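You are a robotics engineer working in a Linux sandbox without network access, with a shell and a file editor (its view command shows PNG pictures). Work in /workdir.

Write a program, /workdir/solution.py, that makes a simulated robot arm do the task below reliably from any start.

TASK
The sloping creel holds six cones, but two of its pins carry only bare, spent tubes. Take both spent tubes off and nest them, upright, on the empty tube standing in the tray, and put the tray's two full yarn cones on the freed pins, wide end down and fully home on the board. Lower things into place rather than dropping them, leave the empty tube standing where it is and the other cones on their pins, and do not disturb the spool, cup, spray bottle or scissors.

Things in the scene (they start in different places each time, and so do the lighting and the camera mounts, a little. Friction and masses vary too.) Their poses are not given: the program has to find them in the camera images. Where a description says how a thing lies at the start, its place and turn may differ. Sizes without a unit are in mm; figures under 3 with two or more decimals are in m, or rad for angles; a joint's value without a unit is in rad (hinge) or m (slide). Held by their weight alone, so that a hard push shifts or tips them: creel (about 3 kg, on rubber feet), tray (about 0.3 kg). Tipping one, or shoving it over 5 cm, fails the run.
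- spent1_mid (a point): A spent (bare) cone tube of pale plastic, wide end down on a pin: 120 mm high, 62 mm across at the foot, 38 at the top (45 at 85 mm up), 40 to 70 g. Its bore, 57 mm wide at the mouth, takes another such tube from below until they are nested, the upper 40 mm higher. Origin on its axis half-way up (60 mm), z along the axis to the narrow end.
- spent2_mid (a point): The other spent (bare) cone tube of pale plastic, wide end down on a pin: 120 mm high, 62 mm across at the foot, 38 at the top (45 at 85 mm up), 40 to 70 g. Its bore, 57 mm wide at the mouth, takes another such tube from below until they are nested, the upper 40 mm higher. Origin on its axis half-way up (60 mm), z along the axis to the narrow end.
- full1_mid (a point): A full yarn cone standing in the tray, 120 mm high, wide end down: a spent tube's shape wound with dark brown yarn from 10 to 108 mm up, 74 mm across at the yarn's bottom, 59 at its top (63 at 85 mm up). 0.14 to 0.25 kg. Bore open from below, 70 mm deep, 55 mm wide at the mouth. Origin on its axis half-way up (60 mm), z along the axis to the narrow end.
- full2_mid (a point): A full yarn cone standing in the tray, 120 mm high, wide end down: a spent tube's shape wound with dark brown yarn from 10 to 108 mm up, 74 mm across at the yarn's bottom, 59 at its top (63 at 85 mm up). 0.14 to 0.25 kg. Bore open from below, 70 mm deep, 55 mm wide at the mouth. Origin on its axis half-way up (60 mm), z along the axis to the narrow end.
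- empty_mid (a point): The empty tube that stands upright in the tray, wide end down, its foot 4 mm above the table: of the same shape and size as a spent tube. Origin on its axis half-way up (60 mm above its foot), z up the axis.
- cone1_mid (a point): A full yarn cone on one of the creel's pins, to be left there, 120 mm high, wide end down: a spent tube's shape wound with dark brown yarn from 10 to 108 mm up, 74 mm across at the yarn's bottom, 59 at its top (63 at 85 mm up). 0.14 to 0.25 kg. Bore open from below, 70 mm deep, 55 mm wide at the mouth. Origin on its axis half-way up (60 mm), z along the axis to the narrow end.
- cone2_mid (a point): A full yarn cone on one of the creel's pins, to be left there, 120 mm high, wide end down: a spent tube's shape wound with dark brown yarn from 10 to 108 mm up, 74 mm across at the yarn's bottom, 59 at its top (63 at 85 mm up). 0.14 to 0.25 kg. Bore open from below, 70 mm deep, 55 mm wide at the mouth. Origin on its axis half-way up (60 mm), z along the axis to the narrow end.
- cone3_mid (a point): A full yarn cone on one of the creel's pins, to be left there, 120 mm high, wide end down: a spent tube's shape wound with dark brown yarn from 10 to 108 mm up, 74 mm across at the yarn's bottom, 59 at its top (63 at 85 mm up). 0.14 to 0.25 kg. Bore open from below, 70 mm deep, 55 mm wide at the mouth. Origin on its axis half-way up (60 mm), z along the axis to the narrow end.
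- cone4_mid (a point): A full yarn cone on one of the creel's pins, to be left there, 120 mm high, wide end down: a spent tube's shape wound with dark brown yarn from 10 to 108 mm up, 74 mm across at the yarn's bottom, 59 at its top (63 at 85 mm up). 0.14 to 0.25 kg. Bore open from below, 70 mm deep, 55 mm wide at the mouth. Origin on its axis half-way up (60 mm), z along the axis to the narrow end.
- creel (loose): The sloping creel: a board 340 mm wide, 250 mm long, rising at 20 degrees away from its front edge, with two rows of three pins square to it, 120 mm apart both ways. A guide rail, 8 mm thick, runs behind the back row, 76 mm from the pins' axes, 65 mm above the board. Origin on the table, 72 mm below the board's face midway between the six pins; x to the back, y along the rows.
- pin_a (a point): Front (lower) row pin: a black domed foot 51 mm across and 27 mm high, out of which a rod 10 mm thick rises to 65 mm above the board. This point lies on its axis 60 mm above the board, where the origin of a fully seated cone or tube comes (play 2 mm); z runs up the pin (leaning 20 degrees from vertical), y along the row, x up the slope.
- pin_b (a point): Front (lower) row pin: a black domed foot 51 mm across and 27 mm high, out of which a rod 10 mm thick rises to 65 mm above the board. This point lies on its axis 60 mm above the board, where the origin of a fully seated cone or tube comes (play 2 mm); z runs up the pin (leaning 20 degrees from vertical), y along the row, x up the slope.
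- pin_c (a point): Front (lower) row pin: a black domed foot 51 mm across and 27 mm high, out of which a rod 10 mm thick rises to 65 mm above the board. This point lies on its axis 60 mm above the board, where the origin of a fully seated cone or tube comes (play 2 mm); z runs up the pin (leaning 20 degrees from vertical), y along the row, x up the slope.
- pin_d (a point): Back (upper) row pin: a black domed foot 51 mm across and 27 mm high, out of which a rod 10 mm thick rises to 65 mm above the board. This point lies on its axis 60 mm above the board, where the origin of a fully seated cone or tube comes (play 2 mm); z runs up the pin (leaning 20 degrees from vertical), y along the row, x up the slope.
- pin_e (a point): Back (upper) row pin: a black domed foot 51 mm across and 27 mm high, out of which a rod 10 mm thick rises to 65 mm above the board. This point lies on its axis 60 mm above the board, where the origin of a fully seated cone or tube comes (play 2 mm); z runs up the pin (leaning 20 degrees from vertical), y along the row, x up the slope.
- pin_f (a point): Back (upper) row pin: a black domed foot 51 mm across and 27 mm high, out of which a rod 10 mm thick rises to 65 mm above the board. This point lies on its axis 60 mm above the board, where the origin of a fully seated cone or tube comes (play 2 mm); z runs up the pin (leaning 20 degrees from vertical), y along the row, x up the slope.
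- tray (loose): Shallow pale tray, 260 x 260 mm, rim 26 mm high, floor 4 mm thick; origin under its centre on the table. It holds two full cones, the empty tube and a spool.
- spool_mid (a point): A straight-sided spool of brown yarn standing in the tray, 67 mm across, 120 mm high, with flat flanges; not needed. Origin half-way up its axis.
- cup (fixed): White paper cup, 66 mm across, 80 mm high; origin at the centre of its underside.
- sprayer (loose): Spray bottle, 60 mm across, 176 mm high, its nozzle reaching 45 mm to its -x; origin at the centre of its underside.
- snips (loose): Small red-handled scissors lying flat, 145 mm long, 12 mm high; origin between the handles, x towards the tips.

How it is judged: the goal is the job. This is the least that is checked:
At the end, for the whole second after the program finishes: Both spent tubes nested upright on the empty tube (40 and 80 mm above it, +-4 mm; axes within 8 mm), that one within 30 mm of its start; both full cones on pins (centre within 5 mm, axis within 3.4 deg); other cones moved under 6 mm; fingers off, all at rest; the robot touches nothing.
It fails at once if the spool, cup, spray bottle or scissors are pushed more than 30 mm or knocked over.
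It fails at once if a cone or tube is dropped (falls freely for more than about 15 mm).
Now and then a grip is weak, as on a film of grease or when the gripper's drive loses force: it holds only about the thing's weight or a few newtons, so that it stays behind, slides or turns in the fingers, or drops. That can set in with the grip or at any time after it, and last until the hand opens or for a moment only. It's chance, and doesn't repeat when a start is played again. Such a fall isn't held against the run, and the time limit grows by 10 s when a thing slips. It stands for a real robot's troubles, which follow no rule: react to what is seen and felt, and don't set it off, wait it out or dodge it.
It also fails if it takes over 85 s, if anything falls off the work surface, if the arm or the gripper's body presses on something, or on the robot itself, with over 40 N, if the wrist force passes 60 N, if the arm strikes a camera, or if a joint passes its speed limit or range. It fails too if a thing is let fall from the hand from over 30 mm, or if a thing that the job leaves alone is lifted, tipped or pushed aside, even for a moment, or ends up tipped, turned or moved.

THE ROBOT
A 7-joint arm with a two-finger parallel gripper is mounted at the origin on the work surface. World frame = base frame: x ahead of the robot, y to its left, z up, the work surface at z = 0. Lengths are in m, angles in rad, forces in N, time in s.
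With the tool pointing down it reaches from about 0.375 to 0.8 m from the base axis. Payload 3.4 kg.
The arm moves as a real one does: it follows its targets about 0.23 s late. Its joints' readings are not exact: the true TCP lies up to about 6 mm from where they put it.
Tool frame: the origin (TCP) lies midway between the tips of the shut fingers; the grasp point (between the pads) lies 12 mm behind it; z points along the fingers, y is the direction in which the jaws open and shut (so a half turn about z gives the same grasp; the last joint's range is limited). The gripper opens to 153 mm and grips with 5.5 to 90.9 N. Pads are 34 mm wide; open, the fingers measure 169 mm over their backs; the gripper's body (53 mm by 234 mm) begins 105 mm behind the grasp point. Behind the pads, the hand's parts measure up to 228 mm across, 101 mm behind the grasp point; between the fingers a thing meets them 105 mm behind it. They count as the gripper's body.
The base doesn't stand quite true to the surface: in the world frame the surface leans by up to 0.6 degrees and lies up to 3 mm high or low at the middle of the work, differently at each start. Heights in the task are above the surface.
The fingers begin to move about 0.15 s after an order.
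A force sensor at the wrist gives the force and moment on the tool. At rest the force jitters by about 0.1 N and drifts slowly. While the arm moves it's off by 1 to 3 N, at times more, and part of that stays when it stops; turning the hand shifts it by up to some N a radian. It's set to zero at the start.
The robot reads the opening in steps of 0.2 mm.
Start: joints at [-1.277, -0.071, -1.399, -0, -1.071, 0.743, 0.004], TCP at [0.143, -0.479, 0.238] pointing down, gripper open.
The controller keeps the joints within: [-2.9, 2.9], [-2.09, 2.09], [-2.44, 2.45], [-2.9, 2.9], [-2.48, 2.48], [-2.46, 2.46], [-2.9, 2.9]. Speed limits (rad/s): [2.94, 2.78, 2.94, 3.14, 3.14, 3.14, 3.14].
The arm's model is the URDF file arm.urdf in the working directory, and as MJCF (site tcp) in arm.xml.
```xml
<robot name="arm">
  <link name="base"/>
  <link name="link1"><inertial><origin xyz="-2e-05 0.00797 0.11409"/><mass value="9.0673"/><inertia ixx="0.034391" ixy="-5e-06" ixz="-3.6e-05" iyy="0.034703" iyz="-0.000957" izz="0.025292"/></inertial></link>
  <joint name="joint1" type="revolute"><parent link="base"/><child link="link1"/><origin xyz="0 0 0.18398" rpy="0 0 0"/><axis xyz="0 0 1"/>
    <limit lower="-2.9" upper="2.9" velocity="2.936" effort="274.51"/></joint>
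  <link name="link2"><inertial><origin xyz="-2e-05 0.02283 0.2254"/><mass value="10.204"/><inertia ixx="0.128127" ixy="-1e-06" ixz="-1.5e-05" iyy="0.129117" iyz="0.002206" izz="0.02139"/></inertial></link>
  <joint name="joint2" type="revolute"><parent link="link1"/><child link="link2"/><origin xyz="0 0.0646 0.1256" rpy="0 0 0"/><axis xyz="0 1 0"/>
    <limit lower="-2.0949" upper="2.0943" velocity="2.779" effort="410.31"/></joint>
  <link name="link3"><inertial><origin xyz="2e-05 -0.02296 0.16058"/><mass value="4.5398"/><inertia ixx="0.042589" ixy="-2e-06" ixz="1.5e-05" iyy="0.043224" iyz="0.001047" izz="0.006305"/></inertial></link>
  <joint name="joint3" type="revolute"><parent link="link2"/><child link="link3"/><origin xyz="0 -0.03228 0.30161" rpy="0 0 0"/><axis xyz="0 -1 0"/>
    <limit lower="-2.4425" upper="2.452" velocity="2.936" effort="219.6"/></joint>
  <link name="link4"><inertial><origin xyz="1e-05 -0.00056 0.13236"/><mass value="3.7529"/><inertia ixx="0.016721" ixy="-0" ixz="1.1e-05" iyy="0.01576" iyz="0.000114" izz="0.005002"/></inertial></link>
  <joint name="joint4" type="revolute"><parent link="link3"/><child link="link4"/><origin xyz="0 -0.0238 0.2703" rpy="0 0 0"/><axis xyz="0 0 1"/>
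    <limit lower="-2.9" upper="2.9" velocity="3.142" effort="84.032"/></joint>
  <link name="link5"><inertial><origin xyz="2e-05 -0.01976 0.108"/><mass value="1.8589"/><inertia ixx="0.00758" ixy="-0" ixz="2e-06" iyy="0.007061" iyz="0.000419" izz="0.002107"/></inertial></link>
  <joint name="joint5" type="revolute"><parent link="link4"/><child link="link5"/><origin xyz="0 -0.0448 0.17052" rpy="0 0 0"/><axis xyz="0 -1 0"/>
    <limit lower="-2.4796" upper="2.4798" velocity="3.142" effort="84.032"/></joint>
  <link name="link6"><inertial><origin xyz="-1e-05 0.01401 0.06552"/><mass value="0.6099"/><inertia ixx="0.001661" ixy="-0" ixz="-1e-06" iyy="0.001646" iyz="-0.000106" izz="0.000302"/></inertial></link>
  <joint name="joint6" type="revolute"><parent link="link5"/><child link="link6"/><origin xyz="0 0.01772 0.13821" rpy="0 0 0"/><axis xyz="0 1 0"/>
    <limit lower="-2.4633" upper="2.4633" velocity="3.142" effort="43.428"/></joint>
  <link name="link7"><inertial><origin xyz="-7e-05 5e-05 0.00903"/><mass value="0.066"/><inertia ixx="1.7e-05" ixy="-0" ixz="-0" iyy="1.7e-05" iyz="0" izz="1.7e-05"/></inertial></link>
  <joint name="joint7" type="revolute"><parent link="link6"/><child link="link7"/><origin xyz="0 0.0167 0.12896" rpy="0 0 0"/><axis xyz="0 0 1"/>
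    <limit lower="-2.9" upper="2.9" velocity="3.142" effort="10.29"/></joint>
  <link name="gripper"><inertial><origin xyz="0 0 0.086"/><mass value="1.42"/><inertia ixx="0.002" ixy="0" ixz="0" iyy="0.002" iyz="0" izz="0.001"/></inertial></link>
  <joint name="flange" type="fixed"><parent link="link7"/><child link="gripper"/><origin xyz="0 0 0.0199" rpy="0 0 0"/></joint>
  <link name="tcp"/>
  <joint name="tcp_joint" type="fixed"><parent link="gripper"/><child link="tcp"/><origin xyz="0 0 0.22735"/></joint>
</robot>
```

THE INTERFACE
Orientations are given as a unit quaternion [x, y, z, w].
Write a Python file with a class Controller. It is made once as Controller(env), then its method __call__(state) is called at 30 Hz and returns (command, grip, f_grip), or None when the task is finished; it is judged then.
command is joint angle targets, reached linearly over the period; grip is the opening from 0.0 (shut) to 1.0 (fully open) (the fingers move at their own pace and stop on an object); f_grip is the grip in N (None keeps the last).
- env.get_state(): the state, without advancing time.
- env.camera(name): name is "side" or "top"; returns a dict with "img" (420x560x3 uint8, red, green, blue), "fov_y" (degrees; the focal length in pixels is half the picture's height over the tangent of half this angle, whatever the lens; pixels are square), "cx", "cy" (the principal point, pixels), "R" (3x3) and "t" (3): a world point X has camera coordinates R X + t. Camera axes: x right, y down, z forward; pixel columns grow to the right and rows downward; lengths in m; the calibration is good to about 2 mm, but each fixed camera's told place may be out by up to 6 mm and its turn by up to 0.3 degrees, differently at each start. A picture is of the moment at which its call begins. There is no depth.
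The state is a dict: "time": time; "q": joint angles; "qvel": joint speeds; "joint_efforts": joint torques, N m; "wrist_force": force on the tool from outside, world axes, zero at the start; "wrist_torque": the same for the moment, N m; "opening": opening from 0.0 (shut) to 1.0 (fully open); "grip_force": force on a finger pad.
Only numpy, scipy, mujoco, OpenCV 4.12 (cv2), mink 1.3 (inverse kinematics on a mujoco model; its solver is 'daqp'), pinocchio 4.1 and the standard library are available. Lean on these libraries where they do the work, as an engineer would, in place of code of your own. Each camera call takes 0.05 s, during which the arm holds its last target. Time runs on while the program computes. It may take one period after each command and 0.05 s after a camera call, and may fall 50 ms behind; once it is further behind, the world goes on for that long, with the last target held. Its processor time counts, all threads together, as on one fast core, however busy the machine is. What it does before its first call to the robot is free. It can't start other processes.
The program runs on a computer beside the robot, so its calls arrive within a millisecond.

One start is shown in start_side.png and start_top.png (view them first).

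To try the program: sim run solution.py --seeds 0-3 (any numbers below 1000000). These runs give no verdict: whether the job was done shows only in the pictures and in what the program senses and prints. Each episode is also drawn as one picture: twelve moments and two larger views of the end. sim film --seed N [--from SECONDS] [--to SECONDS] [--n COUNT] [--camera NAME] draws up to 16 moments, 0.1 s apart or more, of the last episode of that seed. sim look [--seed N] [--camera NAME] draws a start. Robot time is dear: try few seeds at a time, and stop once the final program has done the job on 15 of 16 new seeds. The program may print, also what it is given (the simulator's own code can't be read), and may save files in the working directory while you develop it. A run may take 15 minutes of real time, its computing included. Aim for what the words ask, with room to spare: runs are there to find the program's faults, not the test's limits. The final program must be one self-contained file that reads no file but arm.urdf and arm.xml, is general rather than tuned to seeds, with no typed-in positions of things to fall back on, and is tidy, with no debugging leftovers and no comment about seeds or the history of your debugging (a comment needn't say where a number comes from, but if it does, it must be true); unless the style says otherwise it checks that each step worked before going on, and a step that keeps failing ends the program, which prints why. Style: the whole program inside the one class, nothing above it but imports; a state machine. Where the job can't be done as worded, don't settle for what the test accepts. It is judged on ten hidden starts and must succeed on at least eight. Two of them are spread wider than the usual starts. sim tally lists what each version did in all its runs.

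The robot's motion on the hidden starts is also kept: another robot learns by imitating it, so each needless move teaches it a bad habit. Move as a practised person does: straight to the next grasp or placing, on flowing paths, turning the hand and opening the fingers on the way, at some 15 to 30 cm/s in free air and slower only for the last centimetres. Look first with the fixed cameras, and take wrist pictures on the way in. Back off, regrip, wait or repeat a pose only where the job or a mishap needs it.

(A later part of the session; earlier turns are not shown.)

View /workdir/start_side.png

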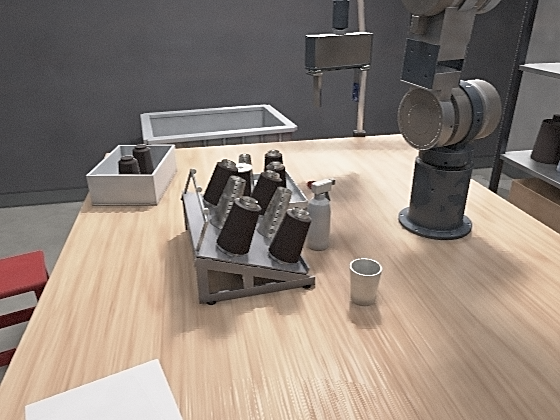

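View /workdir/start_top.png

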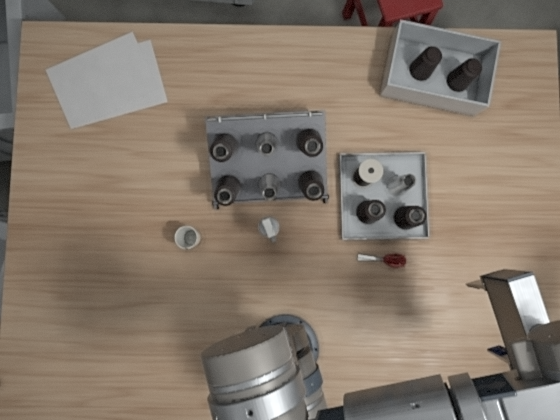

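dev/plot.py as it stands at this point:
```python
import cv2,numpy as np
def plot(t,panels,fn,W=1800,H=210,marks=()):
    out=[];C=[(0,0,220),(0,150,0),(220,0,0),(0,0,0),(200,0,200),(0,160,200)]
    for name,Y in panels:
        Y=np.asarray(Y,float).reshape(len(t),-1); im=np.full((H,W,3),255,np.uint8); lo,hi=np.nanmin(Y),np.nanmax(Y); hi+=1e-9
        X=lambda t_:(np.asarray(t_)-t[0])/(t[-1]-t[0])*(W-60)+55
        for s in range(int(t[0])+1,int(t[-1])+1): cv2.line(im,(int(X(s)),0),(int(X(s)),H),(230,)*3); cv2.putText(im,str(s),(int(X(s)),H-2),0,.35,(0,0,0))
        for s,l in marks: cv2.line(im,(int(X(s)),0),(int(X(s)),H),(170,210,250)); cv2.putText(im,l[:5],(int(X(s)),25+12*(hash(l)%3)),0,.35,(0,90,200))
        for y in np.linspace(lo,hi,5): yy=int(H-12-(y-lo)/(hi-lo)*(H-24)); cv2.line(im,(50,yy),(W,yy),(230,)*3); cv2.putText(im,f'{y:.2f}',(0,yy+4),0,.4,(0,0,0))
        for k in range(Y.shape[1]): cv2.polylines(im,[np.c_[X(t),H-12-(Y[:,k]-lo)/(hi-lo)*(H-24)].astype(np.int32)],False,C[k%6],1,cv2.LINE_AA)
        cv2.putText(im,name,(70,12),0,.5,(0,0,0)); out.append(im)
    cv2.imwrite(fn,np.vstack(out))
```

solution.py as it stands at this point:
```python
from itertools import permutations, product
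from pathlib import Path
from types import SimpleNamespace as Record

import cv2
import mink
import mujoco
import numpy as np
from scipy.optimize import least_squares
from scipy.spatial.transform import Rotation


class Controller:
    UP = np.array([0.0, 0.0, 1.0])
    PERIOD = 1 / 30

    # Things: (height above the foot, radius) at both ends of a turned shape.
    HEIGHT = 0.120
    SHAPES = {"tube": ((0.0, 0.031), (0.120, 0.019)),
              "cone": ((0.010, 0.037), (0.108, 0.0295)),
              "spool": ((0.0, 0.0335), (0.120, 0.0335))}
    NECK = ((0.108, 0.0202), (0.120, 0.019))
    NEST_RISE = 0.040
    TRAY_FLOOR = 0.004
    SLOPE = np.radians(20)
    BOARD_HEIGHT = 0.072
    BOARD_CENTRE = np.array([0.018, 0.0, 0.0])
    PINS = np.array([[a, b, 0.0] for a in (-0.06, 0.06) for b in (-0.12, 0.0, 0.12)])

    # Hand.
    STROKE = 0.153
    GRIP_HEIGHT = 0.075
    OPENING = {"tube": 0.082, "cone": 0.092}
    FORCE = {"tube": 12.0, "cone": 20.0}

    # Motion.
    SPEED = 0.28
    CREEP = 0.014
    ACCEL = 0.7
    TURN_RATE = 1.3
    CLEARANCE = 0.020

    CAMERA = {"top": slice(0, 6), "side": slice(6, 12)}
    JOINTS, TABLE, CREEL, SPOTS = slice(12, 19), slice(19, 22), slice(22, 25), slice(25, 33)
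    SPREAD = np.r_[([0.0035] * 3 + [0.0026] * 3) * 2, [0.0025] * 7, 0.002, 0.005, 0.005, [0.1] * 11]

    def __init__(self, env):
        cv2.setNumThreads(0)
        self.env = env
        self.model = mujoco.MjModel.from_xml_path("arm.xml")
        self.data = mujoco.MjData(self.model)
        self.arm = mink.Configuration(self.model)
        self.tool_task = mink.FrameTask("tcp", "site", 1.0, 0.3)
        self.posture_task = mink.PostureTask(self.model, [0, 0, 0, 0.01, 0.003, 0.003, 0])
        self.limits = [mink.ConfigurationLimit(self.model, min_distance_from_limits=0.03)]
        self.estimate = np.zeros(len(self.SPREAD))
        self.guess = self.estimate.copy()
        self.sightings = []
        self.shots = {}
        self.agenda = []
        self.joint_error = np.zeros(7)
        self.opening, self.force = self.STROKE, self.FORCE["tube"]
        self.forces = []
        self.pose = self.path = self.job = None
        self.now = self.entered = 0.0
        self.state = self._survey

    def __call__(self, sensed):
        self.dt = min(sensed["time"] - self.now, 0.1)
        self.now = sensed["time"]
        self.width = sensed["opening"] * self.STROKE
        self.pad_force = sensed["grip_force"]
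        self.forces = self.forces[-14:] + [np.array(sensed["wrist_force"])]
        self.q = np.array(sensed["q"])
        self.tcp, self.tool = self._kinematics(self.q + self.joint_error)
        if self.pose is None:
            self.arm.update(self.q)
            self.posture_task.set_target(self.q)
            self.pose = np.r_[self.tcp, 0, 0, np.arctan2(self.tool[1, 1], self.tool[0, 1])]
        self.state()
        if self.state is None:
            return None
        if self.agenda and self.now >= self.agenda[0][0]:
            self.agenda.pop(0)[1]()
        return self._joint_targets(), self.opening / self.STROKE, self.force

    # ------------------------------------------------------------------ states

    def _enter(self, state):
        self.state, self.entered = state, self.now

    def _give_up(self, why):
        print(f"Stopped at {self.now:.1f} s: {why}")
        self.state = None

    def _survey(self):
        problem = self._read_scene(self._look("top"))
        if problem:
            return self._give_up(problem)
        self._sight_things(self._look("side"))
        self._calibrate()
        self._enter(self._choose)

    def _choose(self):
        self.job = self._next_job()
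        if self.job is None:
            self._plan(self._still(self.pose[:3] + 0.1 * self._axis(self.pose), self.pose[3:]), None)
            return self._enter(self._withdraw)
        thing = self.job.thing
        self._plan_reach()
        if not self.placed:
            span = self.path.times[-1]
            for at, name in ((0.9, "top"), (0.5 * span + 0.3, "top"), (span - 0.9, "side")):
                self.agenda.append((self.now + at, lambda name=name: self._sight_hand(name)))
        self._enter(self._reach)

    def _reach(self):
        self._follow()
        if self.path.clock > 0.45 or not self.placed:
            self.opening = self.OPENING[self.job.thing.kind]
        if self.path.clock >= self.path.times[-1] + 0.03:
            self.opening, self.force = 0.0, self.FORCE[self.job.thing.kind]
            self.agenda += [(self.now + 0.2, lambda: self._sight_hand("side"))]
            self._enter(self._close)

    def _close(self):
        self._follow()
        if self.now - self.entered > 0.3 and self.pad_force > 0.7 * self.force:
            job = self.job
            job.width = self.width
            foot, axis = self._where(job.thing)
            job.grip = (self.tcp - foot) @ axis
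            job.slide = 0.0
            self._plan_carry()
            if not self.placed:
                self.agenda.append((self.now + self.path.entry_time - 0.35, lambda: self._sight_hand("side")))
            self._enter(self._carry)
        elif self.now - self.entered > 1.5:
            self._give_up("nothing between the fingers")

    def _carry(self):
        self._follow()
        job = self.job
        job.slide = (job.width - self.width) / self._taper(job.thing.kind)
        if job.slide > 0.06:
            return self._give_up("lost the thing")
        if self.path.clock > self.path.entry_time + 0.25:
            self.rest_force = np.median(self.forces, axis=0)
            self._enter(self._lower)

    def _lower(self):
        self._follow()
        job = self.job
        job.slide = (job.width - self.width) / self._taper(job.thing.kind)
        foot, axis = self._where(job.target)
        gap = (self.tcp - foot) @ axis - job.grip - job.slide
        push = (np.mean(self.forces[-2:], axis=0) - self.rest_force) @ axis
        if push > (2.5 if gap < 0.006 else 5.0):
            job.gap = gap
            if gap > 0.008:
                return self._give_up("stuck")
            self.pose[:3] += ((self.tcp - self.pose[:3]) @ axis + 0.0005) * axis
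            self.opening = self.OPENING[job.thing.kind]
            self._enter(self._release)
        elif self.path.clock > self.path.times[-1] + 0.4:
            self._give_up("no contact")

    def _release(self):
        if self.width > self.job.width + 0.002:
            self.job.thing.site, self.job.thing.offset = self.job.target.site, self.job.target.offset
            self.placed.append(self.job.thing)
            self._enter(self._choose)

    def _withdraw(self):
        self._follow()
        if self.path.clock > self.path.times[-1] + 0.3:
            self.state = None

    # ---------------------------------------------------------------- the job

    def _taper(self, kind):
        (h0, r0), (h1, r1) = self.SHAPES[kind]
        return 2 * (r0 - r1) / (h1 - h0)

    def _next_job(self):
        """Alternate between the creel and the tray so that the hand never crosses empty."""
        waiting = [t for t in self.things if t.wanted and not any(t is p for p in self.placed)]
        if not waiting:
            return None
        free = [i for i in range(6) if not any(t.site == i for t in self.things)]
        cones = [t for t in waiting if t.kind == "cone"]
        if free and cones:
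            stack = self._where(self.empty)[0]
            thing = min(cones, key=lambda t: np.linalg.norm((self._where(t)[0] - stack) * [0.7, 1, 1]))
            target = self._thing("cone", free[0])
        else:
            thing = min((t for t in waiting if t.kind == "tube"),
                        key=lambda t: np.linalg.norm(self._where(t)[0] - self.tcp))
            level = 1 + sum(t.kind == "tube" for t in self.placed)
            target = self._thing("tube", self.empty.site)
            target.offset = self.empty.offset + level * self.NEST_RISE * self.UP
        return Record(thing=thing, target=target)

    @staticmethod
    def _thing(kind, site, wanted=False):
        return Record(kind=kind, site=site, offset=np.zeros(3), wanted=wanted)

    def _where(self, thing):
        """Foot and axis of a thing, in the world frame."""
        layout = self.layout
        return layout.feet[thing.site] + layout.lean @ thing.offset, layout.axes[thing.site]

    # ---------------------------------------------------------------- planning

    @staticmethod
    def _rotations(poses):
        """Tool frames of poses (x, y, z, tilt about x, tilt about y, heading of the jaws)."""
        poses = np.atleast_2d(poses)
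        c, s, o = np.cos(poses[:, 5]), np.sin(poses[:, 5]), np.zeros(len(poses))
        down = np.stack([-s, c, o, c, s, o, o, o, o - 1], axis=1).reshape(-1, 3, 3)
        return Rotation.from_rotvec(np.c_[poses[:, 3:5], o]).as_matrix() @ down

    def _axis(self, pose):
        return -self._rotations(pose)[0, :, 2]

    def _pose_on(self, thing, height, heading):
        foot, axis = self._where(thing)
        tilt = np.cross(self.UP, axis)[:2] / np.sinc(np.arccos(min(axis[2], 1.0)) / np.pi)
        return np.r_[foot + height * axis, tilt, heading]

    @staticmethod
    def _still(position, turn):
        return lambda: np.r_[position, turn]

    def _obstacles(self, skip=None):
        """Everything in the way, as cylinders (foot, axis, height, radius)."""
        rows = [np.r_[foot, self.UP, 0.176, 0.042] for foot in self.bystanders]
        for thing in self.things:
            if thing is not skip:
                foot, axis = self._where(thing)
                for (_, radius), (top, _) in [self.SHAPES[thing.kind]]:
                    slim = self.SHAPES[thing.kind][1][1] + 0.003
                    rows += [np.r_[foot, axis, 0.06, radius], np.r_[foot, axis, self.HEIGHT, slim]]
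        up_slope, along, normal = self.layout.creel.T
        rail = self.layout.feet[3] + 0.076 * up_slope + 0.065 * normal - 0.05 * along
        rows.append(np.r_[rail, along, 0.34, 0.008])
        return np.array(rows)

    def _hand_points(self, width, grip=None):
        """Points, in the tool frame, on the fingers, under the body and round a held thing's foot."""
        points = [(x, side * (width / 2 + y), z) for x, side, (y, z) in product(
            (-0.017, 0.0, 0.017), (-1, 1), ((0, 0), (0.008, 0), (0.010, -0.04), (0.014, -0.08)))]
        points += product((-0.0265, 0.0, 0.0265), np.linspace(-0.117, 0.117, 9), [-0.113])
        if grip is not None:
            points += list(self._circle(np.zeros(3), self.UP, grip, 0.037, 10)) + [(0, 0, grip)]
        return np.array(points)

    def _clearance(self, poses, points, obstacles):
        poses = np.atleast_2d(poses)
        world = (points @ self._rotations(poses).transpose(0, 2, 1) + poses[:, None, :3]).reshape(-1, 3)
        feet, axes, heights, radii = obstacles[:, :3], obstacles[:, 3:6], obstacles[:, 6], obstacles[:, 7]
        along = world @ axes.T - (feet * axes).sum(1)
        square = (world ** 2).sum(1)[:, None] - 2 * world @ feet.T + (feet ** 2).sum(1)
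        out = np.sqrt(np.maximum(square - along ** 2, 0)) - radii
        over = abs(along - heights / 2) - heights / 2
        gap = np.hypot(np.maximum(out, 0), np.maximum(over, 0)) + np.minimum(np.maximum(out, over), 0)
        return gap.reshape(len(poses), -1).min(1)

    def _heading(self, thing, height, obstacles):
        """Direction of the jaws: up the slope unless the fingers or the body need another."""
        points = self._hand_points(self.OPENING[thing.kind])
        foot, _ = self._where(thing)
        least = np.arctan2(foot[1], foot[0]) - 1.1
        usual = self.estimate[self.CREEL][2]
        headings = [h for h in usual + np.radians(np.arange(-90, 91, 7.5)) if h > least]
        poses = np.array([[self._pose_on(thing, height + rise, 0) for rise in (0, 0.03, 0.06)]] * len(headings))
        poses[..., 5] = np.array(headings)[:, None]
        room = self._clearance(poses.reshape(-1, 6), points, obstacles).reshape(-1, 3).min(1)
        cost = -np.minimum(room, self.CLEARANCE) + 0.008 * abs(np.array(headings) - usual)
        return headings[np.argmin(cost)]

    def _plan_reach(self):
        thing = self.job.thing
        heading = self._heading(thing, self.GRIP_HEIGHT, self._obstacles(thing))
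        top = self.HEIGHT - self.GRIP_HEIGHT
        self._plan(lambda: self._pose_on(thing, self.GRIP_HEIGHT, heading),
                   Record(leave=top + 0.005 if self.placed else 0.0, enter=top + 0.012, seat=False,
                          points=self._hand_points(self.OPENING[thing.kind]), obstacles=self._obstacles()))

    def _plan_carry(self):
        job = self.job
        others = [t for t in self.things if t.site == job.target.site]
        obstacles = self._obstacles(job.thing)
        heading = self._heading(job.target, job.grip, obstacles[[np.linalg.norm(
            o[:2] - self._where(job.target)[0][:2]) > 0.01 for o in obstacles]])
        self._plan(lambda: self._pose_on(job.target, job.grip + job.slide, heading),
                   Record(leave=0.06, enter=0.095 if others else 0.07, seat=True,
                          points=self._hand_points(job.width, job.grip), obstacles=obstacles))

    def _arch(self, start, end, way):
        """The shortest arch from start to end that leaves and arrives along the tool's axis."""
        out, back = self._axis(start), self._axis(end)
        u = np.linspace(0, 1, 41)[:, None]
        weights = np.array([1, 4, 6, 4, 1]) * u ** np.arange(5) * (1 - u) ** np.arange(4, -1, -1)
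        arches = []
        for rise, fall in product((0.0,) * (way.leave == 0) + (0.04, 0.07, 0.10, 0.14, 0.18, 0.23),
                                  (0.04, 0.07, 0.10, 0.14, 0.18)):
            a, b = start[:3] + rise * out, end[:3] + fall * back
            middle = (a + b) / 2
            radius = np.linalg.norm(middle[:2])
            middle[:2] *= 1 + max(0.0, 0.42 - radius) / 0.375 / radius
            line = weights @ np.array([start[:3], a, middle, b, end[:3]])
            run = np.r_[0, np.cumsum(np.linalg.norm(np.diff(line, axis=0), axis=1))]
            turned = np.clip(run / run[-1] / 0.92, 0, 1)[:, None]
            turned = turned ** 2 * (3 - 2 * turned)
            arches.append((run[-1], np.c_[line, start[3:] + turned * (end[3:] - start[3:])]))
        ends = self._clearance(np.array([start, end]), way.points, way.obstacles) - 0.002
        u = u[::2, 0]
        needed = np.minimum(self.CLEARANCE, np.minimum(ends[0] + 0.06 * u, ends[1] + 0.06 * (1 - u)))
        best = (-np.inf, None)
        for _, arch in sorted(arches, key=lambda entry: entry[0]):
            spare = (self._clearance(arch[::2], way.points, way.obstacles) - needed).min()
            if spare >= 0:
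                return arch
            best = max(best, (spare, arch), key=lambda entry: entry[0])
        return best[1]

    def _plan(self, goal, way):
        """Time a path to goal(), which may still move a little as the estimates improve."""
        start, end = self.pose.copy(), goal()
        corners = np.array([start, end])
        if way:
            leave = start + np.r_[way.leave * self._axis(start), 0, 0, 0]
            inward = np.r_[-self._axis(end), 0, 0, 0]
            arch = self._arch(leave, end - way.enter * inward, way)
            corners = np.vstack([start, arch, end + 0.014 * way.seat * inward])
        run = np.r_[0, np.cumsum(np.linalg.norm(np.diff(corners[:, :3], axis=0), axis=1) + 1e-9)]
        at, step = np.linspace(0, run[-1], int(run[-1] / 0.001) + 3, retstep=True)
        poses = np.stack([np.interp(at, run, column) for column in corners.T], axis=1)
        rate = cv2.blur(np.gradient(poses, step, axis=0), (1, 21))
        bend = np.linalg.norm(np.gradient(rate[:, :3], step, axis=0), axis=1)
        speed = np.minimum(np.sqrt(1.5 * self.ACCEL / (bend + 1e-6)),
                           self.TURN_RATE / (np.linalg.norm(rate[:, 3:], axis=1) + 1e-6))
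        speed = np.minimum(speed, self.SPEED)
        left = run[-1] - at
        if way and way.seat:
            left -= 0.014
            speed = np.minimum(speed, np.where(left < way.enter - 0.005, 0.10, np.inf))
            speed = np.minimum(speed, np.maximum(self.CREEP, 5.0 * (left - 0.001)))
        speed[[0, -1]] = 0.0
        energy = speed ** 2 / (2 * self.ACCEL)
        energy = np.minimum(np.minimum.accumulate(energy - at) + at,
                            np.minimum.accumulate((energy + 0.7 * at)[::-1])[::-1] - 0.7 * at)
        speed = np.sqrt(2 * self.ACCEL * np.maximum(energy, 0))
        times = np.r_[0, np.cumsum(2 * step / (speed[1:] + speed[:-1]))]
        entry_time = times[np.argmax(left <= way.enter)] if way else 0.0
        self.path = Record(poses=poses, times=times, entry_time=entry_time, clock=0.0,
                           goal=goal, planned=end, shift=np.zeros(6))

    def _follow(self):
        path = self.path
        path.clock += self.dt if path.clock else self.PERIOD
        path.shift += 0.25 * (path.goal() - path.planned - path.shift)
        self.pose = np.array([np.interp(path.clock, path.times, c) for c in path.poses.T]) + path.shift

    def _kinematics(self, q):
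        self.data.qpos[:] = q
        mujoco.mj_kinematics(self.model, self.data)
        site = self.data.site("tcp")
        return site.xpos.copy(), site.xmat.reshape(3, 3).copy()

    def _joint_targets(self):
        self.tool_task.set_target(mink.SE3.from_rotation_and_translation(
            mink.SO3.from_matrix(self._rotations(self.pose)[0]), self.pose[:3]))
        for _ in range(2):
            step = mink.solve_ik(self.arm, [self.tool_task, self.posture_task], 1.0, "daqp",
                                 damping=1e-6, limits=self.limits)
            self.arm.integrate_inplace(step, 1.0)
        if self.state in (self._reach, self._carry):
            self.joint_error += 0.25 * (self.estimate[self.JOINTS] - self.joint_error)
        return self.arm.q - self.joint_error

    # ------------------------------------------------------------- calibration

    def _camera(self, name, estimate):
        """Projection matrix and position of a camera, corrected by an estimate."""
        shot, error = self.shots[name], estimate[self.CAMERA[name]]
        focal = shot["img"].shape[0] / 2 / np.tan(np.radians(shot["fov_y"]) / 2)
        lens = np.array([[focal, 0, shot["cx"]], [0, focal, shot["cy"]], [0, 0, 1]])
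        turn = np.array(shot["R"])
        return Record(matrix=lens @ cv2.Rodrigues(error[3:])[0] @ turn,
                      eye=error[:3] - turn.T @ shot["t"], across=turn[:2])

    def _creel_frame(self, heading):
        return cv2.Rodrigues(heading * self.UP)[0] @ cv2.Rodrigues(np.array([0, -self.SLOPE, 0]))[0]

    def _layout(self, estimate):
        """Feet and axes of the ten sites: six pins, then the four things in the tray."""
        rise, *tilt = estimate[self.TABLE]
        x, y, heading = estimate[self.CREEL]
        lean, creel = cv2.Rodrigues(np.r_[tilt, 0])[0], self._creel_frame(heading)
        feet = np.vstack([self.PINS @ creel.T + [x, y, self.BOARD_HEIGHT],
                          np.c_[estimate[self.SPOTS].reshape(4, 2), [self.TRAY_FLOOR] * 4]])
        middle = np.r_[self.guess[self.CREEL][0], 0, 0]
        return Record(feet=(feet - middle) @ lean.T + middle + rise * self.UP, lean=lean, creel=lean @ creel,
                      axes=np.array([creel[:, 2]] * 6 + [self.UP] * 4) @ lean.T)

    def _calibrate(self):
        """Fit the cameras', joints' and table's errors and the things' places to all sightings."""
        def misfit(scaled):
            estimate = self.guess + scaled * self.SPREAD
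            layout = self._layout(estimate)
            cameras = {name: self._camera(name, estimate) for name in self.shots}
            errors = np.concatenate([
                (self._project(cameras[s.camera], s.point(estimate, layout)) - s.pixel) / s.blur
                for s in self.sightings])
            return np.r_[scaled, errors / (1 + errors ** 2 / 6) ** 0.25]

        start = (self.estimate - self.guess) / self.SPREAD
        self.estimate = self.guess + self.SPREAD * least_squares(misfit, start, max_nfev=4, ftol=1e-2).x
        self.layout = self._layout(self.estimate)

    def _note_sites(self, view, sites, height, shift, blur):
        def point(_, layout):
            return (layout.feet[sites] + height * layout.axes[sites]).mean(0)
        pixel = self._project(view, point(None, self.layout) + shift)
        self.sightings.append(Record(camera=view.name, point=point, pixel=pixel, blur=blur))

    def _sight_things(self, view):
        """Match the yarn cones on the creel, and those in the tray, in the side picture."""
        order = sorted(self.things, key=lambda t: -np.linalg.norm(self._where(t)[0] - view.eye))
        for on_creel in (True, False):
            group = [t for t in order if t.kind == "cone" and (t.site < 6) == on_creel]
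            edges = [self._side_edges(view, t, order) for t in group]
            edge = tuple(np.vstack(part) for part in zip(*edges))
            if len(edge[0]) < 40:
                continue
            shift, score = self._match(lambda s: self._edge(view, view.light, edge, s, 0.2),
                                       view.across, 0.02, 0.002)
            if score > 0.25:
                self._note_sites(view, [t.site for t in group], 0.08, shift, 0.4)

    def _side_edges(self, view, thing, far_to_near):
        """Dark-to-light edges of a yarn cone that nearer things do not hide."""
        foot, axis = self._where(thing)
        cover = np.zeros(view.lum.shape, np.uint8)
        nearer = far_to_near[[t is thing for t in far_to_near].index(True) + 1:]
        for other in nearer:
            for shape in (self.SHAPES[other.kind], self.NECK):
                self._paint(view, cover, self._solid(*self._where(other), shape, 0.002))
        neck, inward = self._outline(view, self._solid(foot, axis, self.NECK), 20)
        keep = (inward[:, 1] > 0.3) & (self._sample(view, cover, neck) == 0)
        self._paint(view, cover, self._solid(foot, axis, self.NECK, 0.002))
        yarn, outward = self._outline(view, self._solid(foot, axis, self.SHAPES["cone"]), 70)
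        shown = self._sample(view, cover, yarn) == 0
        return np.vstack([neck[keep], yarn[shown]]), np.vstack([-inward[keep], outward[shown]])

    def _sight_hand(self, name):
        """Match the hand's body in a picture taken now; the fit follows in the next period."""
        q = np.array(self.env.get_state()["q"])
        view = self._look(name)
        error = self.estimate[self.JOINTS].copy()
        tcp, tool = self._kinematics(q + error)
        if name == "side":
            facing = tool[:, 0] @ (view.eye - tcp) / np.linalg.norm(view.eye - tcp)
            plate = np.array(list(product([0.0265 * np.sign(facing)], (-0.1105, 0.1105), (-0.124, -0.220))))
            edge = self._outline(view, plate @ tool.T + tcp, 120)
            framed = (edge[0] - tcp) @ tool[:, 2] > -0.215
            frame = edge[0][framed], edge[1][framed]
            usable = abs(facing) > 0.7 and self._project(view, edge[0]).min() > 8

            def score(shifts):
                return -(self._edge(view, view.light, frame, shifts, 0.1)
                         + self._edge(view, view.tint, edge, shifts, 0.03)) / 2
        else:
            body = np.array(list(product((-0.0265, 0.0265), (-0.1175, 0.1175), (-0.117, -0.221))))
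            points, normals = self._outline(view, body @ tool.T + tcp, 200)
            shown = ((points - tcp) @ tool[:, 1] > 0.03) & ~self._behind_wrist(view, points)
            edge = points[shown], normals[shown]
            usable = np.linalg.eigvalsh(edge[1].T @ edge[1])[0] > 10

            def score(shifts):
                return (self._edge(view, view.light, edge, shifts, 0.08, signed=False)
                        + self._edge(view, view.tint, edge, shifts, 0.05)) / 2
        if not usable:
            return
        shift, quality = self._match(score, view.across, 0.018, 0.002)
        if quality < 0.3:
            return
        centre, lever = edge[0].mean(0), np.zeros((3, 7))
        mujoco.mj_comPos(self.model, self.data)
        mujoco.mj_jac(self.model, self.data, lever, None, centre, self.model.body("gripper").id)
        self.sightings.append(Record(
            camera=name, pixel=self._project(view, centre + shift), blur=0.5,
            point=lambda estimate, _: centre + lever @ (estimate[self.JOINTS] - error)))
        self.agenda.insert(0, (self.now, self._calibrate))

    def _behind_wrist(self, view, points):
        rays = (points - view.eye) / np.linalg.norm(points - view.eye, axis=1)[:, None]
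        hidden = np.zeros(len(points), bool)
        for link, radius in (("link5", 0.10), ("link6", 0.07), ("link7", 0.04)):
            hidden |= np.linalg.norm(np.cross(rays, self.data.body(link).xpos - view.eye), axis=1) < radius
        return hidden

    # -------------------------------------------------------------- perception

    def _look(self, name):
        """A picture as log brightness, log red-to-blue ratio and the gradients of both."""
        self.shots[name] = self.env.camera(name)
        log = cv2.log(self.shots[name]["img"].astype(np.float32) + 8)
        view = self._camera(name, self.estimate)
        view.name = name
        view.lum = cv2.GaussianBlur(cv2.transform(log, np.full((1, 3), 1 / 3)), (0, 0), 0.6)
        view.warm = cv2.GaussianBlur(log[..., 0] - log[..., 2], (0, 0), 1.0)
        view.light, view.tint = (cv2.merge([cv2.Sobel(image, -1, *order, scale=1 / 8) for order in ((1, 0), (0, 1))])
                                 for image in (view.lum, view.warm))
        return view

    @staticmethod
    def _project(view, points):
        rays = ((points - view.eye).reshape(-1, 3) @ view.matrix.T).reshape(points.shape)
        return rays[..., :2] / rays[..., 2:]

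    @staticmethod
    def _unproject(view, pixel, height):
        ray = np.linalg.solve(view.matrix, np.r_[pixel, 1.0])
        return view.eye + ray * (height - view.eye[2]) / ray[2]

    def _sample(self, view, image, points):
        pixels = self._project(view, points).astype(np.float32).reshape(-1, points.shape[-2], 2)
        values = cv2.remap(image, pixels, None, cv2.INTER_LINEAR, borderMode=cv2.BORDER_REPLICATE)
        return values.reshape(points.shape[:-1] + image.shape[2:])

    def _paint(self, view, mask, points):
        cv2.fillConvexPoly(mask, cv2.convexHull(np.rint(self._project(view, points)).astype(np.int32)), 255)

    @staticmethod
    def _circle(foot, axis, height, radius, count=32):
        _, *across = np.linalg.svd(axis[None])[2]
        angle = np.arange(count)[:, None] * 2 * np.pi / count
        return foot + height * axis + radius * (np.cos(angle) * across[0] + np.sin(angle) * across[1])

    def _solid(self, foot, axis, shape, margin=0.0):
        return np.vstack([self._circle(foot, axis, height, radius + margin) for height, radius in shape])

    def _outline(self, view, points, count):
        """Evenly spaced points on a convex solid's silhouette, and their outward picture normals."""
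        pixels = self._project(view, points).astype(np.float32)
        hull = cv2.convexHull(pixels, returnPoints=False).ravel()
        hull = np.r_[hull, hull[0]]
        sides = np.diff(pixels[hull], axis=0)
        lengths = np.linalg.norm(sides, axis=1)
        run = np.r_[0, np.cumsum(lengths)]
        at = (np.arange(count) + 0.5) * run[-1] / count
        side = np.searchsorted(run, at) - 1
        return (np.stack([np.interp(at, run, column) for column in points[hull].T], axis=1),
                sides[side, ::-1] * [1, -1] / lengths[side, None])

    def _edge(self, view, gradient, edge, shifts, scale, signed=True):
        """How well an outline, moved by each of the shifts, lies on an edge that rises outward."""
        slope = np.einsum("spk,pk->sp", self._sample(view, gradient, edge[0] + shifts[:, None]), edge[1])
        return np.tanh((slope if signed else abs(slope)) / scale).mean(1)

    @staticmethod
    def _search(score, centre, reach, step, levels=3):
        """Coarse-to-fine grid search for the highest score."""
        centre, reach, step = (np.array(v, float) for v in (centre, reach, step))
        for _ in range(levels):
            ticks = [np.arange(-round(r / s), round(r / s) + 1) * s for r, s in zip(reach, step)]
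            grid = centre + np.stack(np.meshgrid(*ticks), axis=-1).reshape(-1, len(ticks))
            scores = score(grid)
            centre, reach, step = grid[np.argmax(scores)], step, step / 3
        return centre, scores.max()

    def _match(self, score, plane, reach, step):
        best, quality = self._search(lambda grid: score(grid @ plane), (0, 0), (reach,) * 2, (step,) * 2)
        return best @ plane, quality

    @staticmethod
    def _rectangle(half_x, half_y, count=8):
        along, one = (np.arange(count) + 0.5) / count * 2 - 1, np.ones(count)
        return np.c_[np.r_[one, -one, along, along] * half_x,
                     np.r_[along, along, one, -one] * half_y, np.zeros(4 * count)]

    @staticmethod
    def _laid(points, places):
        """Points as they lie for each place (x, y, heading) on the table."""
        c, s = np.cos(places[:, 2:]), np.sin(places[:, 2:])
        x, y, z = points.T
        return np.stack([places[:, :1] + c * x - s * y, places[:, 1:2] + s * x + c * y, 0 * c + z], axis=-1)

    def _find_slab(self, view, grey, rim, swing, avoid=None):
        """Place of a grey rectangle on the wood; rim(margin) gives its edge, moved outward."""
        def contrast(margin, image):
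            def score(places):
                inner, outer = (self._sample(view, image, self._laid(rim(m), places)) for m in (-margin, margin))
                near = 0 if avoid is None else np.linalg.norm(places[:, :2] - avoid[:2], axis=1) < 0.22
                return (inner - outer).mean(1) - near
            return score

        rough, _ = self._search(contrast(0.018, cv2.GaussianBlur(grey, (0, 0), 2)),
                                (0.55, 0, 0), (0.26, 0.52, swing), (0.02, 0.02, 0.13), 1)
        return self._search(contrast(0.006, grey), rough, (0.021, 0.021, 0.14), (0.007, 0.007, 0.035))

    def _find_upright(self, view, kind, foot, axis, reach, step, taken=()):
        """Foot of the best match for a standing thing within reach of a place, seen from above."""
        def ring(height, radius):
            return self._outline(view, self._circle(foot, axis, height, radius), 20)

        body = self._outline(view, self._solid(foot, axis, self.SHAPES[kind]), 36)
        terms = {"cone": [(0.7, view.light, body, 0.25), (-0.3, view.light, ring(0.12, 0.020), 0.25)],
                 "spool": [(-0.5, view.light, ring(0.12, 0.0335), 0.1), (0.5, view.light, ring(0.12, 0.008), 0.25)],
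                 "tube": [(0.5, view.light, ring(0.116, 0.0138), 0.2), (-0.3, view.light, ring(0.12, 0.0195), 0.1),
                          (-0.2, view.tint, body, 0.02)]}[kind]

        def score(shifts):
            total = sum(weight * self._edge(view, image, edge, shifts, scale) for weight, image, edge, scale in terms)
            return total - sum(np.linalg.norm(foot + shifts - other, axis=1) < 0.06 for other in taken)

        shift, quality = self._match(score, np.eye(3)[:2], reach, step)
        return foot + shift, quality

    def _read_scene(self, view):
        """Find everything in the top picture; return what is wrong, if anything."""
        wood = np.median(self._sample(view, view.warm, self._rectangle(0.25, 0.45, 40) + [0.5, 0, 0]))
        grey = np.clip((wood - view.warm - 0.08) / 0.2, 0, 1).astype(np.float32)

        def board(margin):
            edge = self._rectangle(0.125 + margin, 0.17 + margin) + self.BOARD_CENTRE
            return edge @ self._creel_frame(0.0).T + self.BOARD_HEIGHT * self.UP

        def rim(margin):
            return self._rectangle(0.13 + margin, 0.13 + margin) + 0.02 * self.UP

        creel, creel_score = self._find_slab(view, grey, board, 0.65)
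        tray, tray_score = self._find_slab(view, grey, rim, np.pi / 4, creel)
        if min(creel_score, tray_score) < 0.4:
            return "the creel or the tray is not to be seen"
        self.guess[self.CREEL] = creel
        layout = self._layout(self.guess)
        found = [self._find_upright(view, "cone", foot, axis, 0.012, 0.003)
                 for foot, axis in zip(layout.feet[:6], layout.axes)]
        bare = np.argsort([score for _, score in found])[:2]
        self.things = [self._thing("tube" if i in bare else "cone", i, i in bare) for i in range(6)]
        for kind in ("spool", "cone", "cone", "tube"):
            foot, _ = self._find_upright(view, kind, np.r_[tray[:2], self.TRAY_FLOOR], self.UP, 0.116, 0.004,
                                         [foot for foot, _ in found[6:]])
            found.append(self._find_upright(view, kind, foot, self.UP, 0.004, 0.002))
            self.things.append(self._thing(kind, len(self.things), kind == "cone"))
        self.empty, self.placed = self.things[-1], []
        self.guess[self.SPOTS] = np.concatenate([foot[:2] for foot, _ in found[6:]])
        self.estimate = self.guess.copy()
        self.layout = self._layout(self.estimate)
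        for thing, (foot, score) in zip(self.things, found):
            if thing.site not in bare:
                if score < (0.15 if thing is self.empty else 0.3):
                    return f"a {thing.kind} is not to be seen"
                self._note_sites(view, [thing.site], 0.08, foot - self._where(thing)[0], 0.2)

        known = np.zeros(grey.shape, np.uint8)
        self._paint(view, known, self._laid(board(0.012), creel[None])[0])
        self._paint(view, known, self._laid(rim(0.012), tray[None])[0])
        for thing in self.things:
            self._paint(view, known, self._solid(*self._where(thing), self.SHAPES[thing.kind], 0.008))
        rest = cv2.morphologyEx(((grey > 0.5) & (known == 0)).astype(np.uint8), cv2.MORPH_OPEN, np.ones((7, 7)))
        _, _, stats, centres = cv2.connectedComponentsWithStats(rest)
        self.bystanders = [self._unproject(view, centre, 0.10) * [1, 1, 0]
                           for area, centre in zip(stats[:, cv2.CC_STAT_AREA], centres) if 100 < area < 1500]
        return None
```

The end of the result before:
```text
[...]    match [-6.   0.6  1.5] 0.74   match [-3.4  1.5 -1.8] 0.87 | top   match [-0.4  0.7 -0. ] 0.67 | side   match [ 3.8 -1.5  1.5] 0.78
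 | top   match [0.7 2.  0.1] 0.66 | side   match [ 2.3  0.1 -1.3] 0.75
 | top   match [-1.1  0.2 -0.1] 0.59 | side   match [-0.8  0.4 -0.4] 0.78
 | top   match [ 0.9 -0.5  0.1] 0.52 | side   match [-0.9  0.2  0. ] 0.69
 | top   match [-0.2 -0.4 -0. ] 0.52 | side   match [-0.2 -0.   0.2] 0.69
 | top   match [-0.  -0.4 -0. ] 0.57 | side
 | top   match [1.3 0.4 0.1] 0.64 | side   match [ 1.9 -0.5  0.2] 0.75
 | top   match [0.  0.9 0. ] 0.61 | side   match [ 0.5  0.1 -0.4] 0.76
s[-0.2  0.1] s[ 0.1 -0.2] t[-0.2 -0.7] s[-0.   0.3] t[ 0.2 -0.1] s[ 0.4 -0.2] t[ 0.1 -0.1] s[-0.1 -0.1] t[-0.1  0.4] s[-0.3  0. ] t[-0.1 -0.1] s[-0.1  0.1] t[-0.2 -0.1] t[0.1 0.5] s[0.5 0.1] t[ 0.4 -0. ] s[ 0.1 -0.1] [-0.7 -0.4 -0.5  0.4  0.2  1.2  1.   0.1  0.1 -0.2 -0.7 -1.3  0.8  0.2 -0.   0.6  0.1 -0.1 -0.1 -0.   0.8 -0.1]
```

```bash
cd /workdir; python3 - <<'E'
s=open('solution.py').read()
s=s.replace("grey > 0.5) & (known","grey > 0.3) & (known")
s=s.replace("""        self.bystanders = [self._unproject(view, centre, 0.10) * [1, 1, 0]
                           for area, centre in zip(stats[:, cv2.CC_STAT_AREA], centres) if 100 < area < 1500]
""","""        feet = [self._unproject(view, centre, 0.10) * [1, 1, 0]
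                for area, centre in zip(stats[:, cv2.CC_STAT_AREA], centres) if 100 < area < 1500]
        self.bystanders = [foot for foot in feet if 0.15 < foot[0] < 0.9]
""")
open('solution.py','w').write(s)
E
cat > dev/tail.py <<'E'


import pickle as _pk
_Base = Controller
class _Env:
    def __init__(s, env): s.env=env; s.pics=[]
    def get_state(s): return s.env.get_state()
    def camera(s,n):
        st=s.env.get_state(); c=s.env.camera(n); s.pics.append((n,st,c)); return c
class Controller(_Base):
    def __init__(s, env):
        super().__init__(_Env(env)); s.log=[]; s.marks=[]; s.msg=[]; s.tag='%06d'%np.random.default_rng().integers(1e6); print('TAG',s.tag)
    def _enter(s, st):
        n=st.__name__[1:]; s.marks.append((s.now,n)); j=s.job
        if n=='carry': s.msg.append(f'{s.now:.1f} {j.thing.kind}@{j.thing.site} w={j.width*1e3:.1f} grip={j.grip*1e3:.1f} hd={np.degrees(s.pose[5]):.0f}')
        elif n=='release': s.msg.append(f'gap={getattr(j,"gap",9)*1e3:.1f} slide={j.slide*1e3:.1f} hd={np.degrees(s.pose[5]):.0f}\n')
        elif n not in('choose','reach','close','lower','withdraw'): s.msg.append(f'[{n} {s.now:.1f}]')
        super()._enter(st)
    def _match(s,*a):
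        r=super()._match(*a)
        if abs(a[1][1,2])>1e-6 and s.now>0: s.msg.append('m(%.0f,%.2f)'%(np.linalg.norm(r[0])*1e3,r[1]))
        return r
    def __call__(s, st):
        try: r=super().__call__(st)
        except Exception:
            import traceback; traceback.print_exc(); print(traceback.format_exc()); r=None
        if r is not None: s.log.append((st,r,s.pose.copy(),s.tcp.copy()))
        if r is None or (st['time']>84 and len(s.log)%30==0) or np.linalg.norm(st['wrist_force'])>35 or len(s.log)%150==0:
            if r is None: s.env.camera('top'); s.env.camera('side'); print(' '.join(s.msg))
            _pk.dump(dict(log=s.log,marks=s.marks,pics=s.env.pics,est=s.estimate,guess=s.guess,msg=s.msg),open(f'/workdir/data/run_{s.tag}.pkl','wb'))
        return r
E
cat > dev/go.sh <<'E'
#!/bin/bash
cd /workdir; cat solution.py dev/tail.py > dev/logged.py
sim run dev/logged.py --seeds $1 > /tmp/out.txt 2>&1
python3 - <<'P'
import re,os
t=open('/tmp/out.txt').read()
for s,h in re.findall(r'seed (\d+):.*?TAG (\w+)',t,re.S):
    if os.path.exists(f'data/run_{h}.pkl'): os.rename(f'data/run_{h}.pkl',f'data/r{s}.pkl')
P
grep -v -e TAG -e printed: -e '^\s*$' /tmp/out.txt | sed 's/peaks (.*limit)://'
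E
cat > dev/pl.py <<'E'
import sys,pickle,numpy as np; from plot import plot
D=pickle.load(open(f'/workdir/data/r{sys.argv[1]}.pkl','rb')); a,b=(float(x) for x in (sys.argv[2:4] or (0,99)))
log=[l for l in D['log'] if a<=l[0]['time']<=b]; G=lambda n:np.array([l[0][n] for l in log]); t=G('time'); X=np.array([l[3] for l in log])
w=G('opening')*153
plot(t,[('pos',X),('speed',np.linalg.norm(np.gradient(X,t,axis=0),axis=1)),('F',G('wrist_force')),('T',G('wrist_torque')),('open',w),('gf',G('grip_force'))],'/workdir/pics/pl.png',H=180,marks=[m for m in D['marks'] if a<=m[0]<=b])
E
chmod +x dev/go.sh; time dev/go.sh 0-2; cd dev; python3 pl.py 0
```

View /workdir/pics/pl.png

```text
seed 0: ran (27.91 s, 0.14 s of it while the program computed)
   {'wrist_N': 15.06, 'joint_speed': 0.57}
    m(2,0.72) m(1,0.39) m(2,0.73) m(1,0.65) 3.8 tube@0 w=46.6 grip=76.9 hd=-7 m(2,0.76) gap=-0.0 slide=0.0 hd=-7
     9.6 cone@8 w=62.3 grip=77.1 hd=31 gap=-0.1 slide=0.0 hd=-7
     m(1,0.71) 15.0 tube@4 w=46.6 grip=77.0 hd=-7 gap=0.3 slide=1.0 hd=-7
     m(1,0.70) 21.4 cone@7 w=62.3 grip=77.0 hd=-7 gap=0.6 slide=0.0 hd=-7
seed 1: ran (30.78 s, 0.15 s of it while the program computed)
   {'wrist_N': 20.01, 'joint_speed': 0.47}
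    m(9,0.70) m(1,0.71) 2.7 tube@0 w=46.4 grip=76.8 hd=36 m(2,0.72) gap=-1.3 slide=0.0 hd=-9
     m(1,0.74) 9.8 cone@8 w=62.1 grip=77.3 hd=6 gap=0.4 slide=1.4 hd=36
     m(2,0.80) 16.8 tube@3 w=46.2 grip=76.7 hd=6 gap=-1.1 slide=0.0 hd=6
     m(1,0.73) 23.8 cone@7 w=62.1 grip=77.0 hd=6 gap=-0.4 slide=1.4 hd=6
seed 2: ran (30.53 s, 0.13 s of it while the program computed)
   {'wrist_N': 13.84, 'joint_speed': 0.45}
    m(6,0.68) m(1,0.46) m(2,0.72) m(1,0.63) 4.0 tube@0 w=46.4 grip=76.7 hd=-5 m(1,0.72) gap=-1.3 slide=11.5 hd=24
     m(2,0.71) 10.4 cone@7 w=62.5 grip=77.3 hd=-6 gap=-1.4 slide=1.4 hd=-6
     m(0,0.69) 16.6 tube@4 w=47.3 grip=77.1 hd=-6 gap=-4.7 slide=3.1 hd=-6
     m(1,0.61) 23.8 cone@8 w=62.5 grip=77.0 hd=-6 gap=0.8 slide=1.4 hd=-6
seed 0 drawn, picture: /workdir/pics/film_21_0.png
seed 1 drawn, picture: /workdir/pics/film_21_1.png
seed 2 drawn, picture: /workdir/pics/film_21_2.png
3 run

real	1m50.992s
user	0m0.066s
sys	0m0.007s
```

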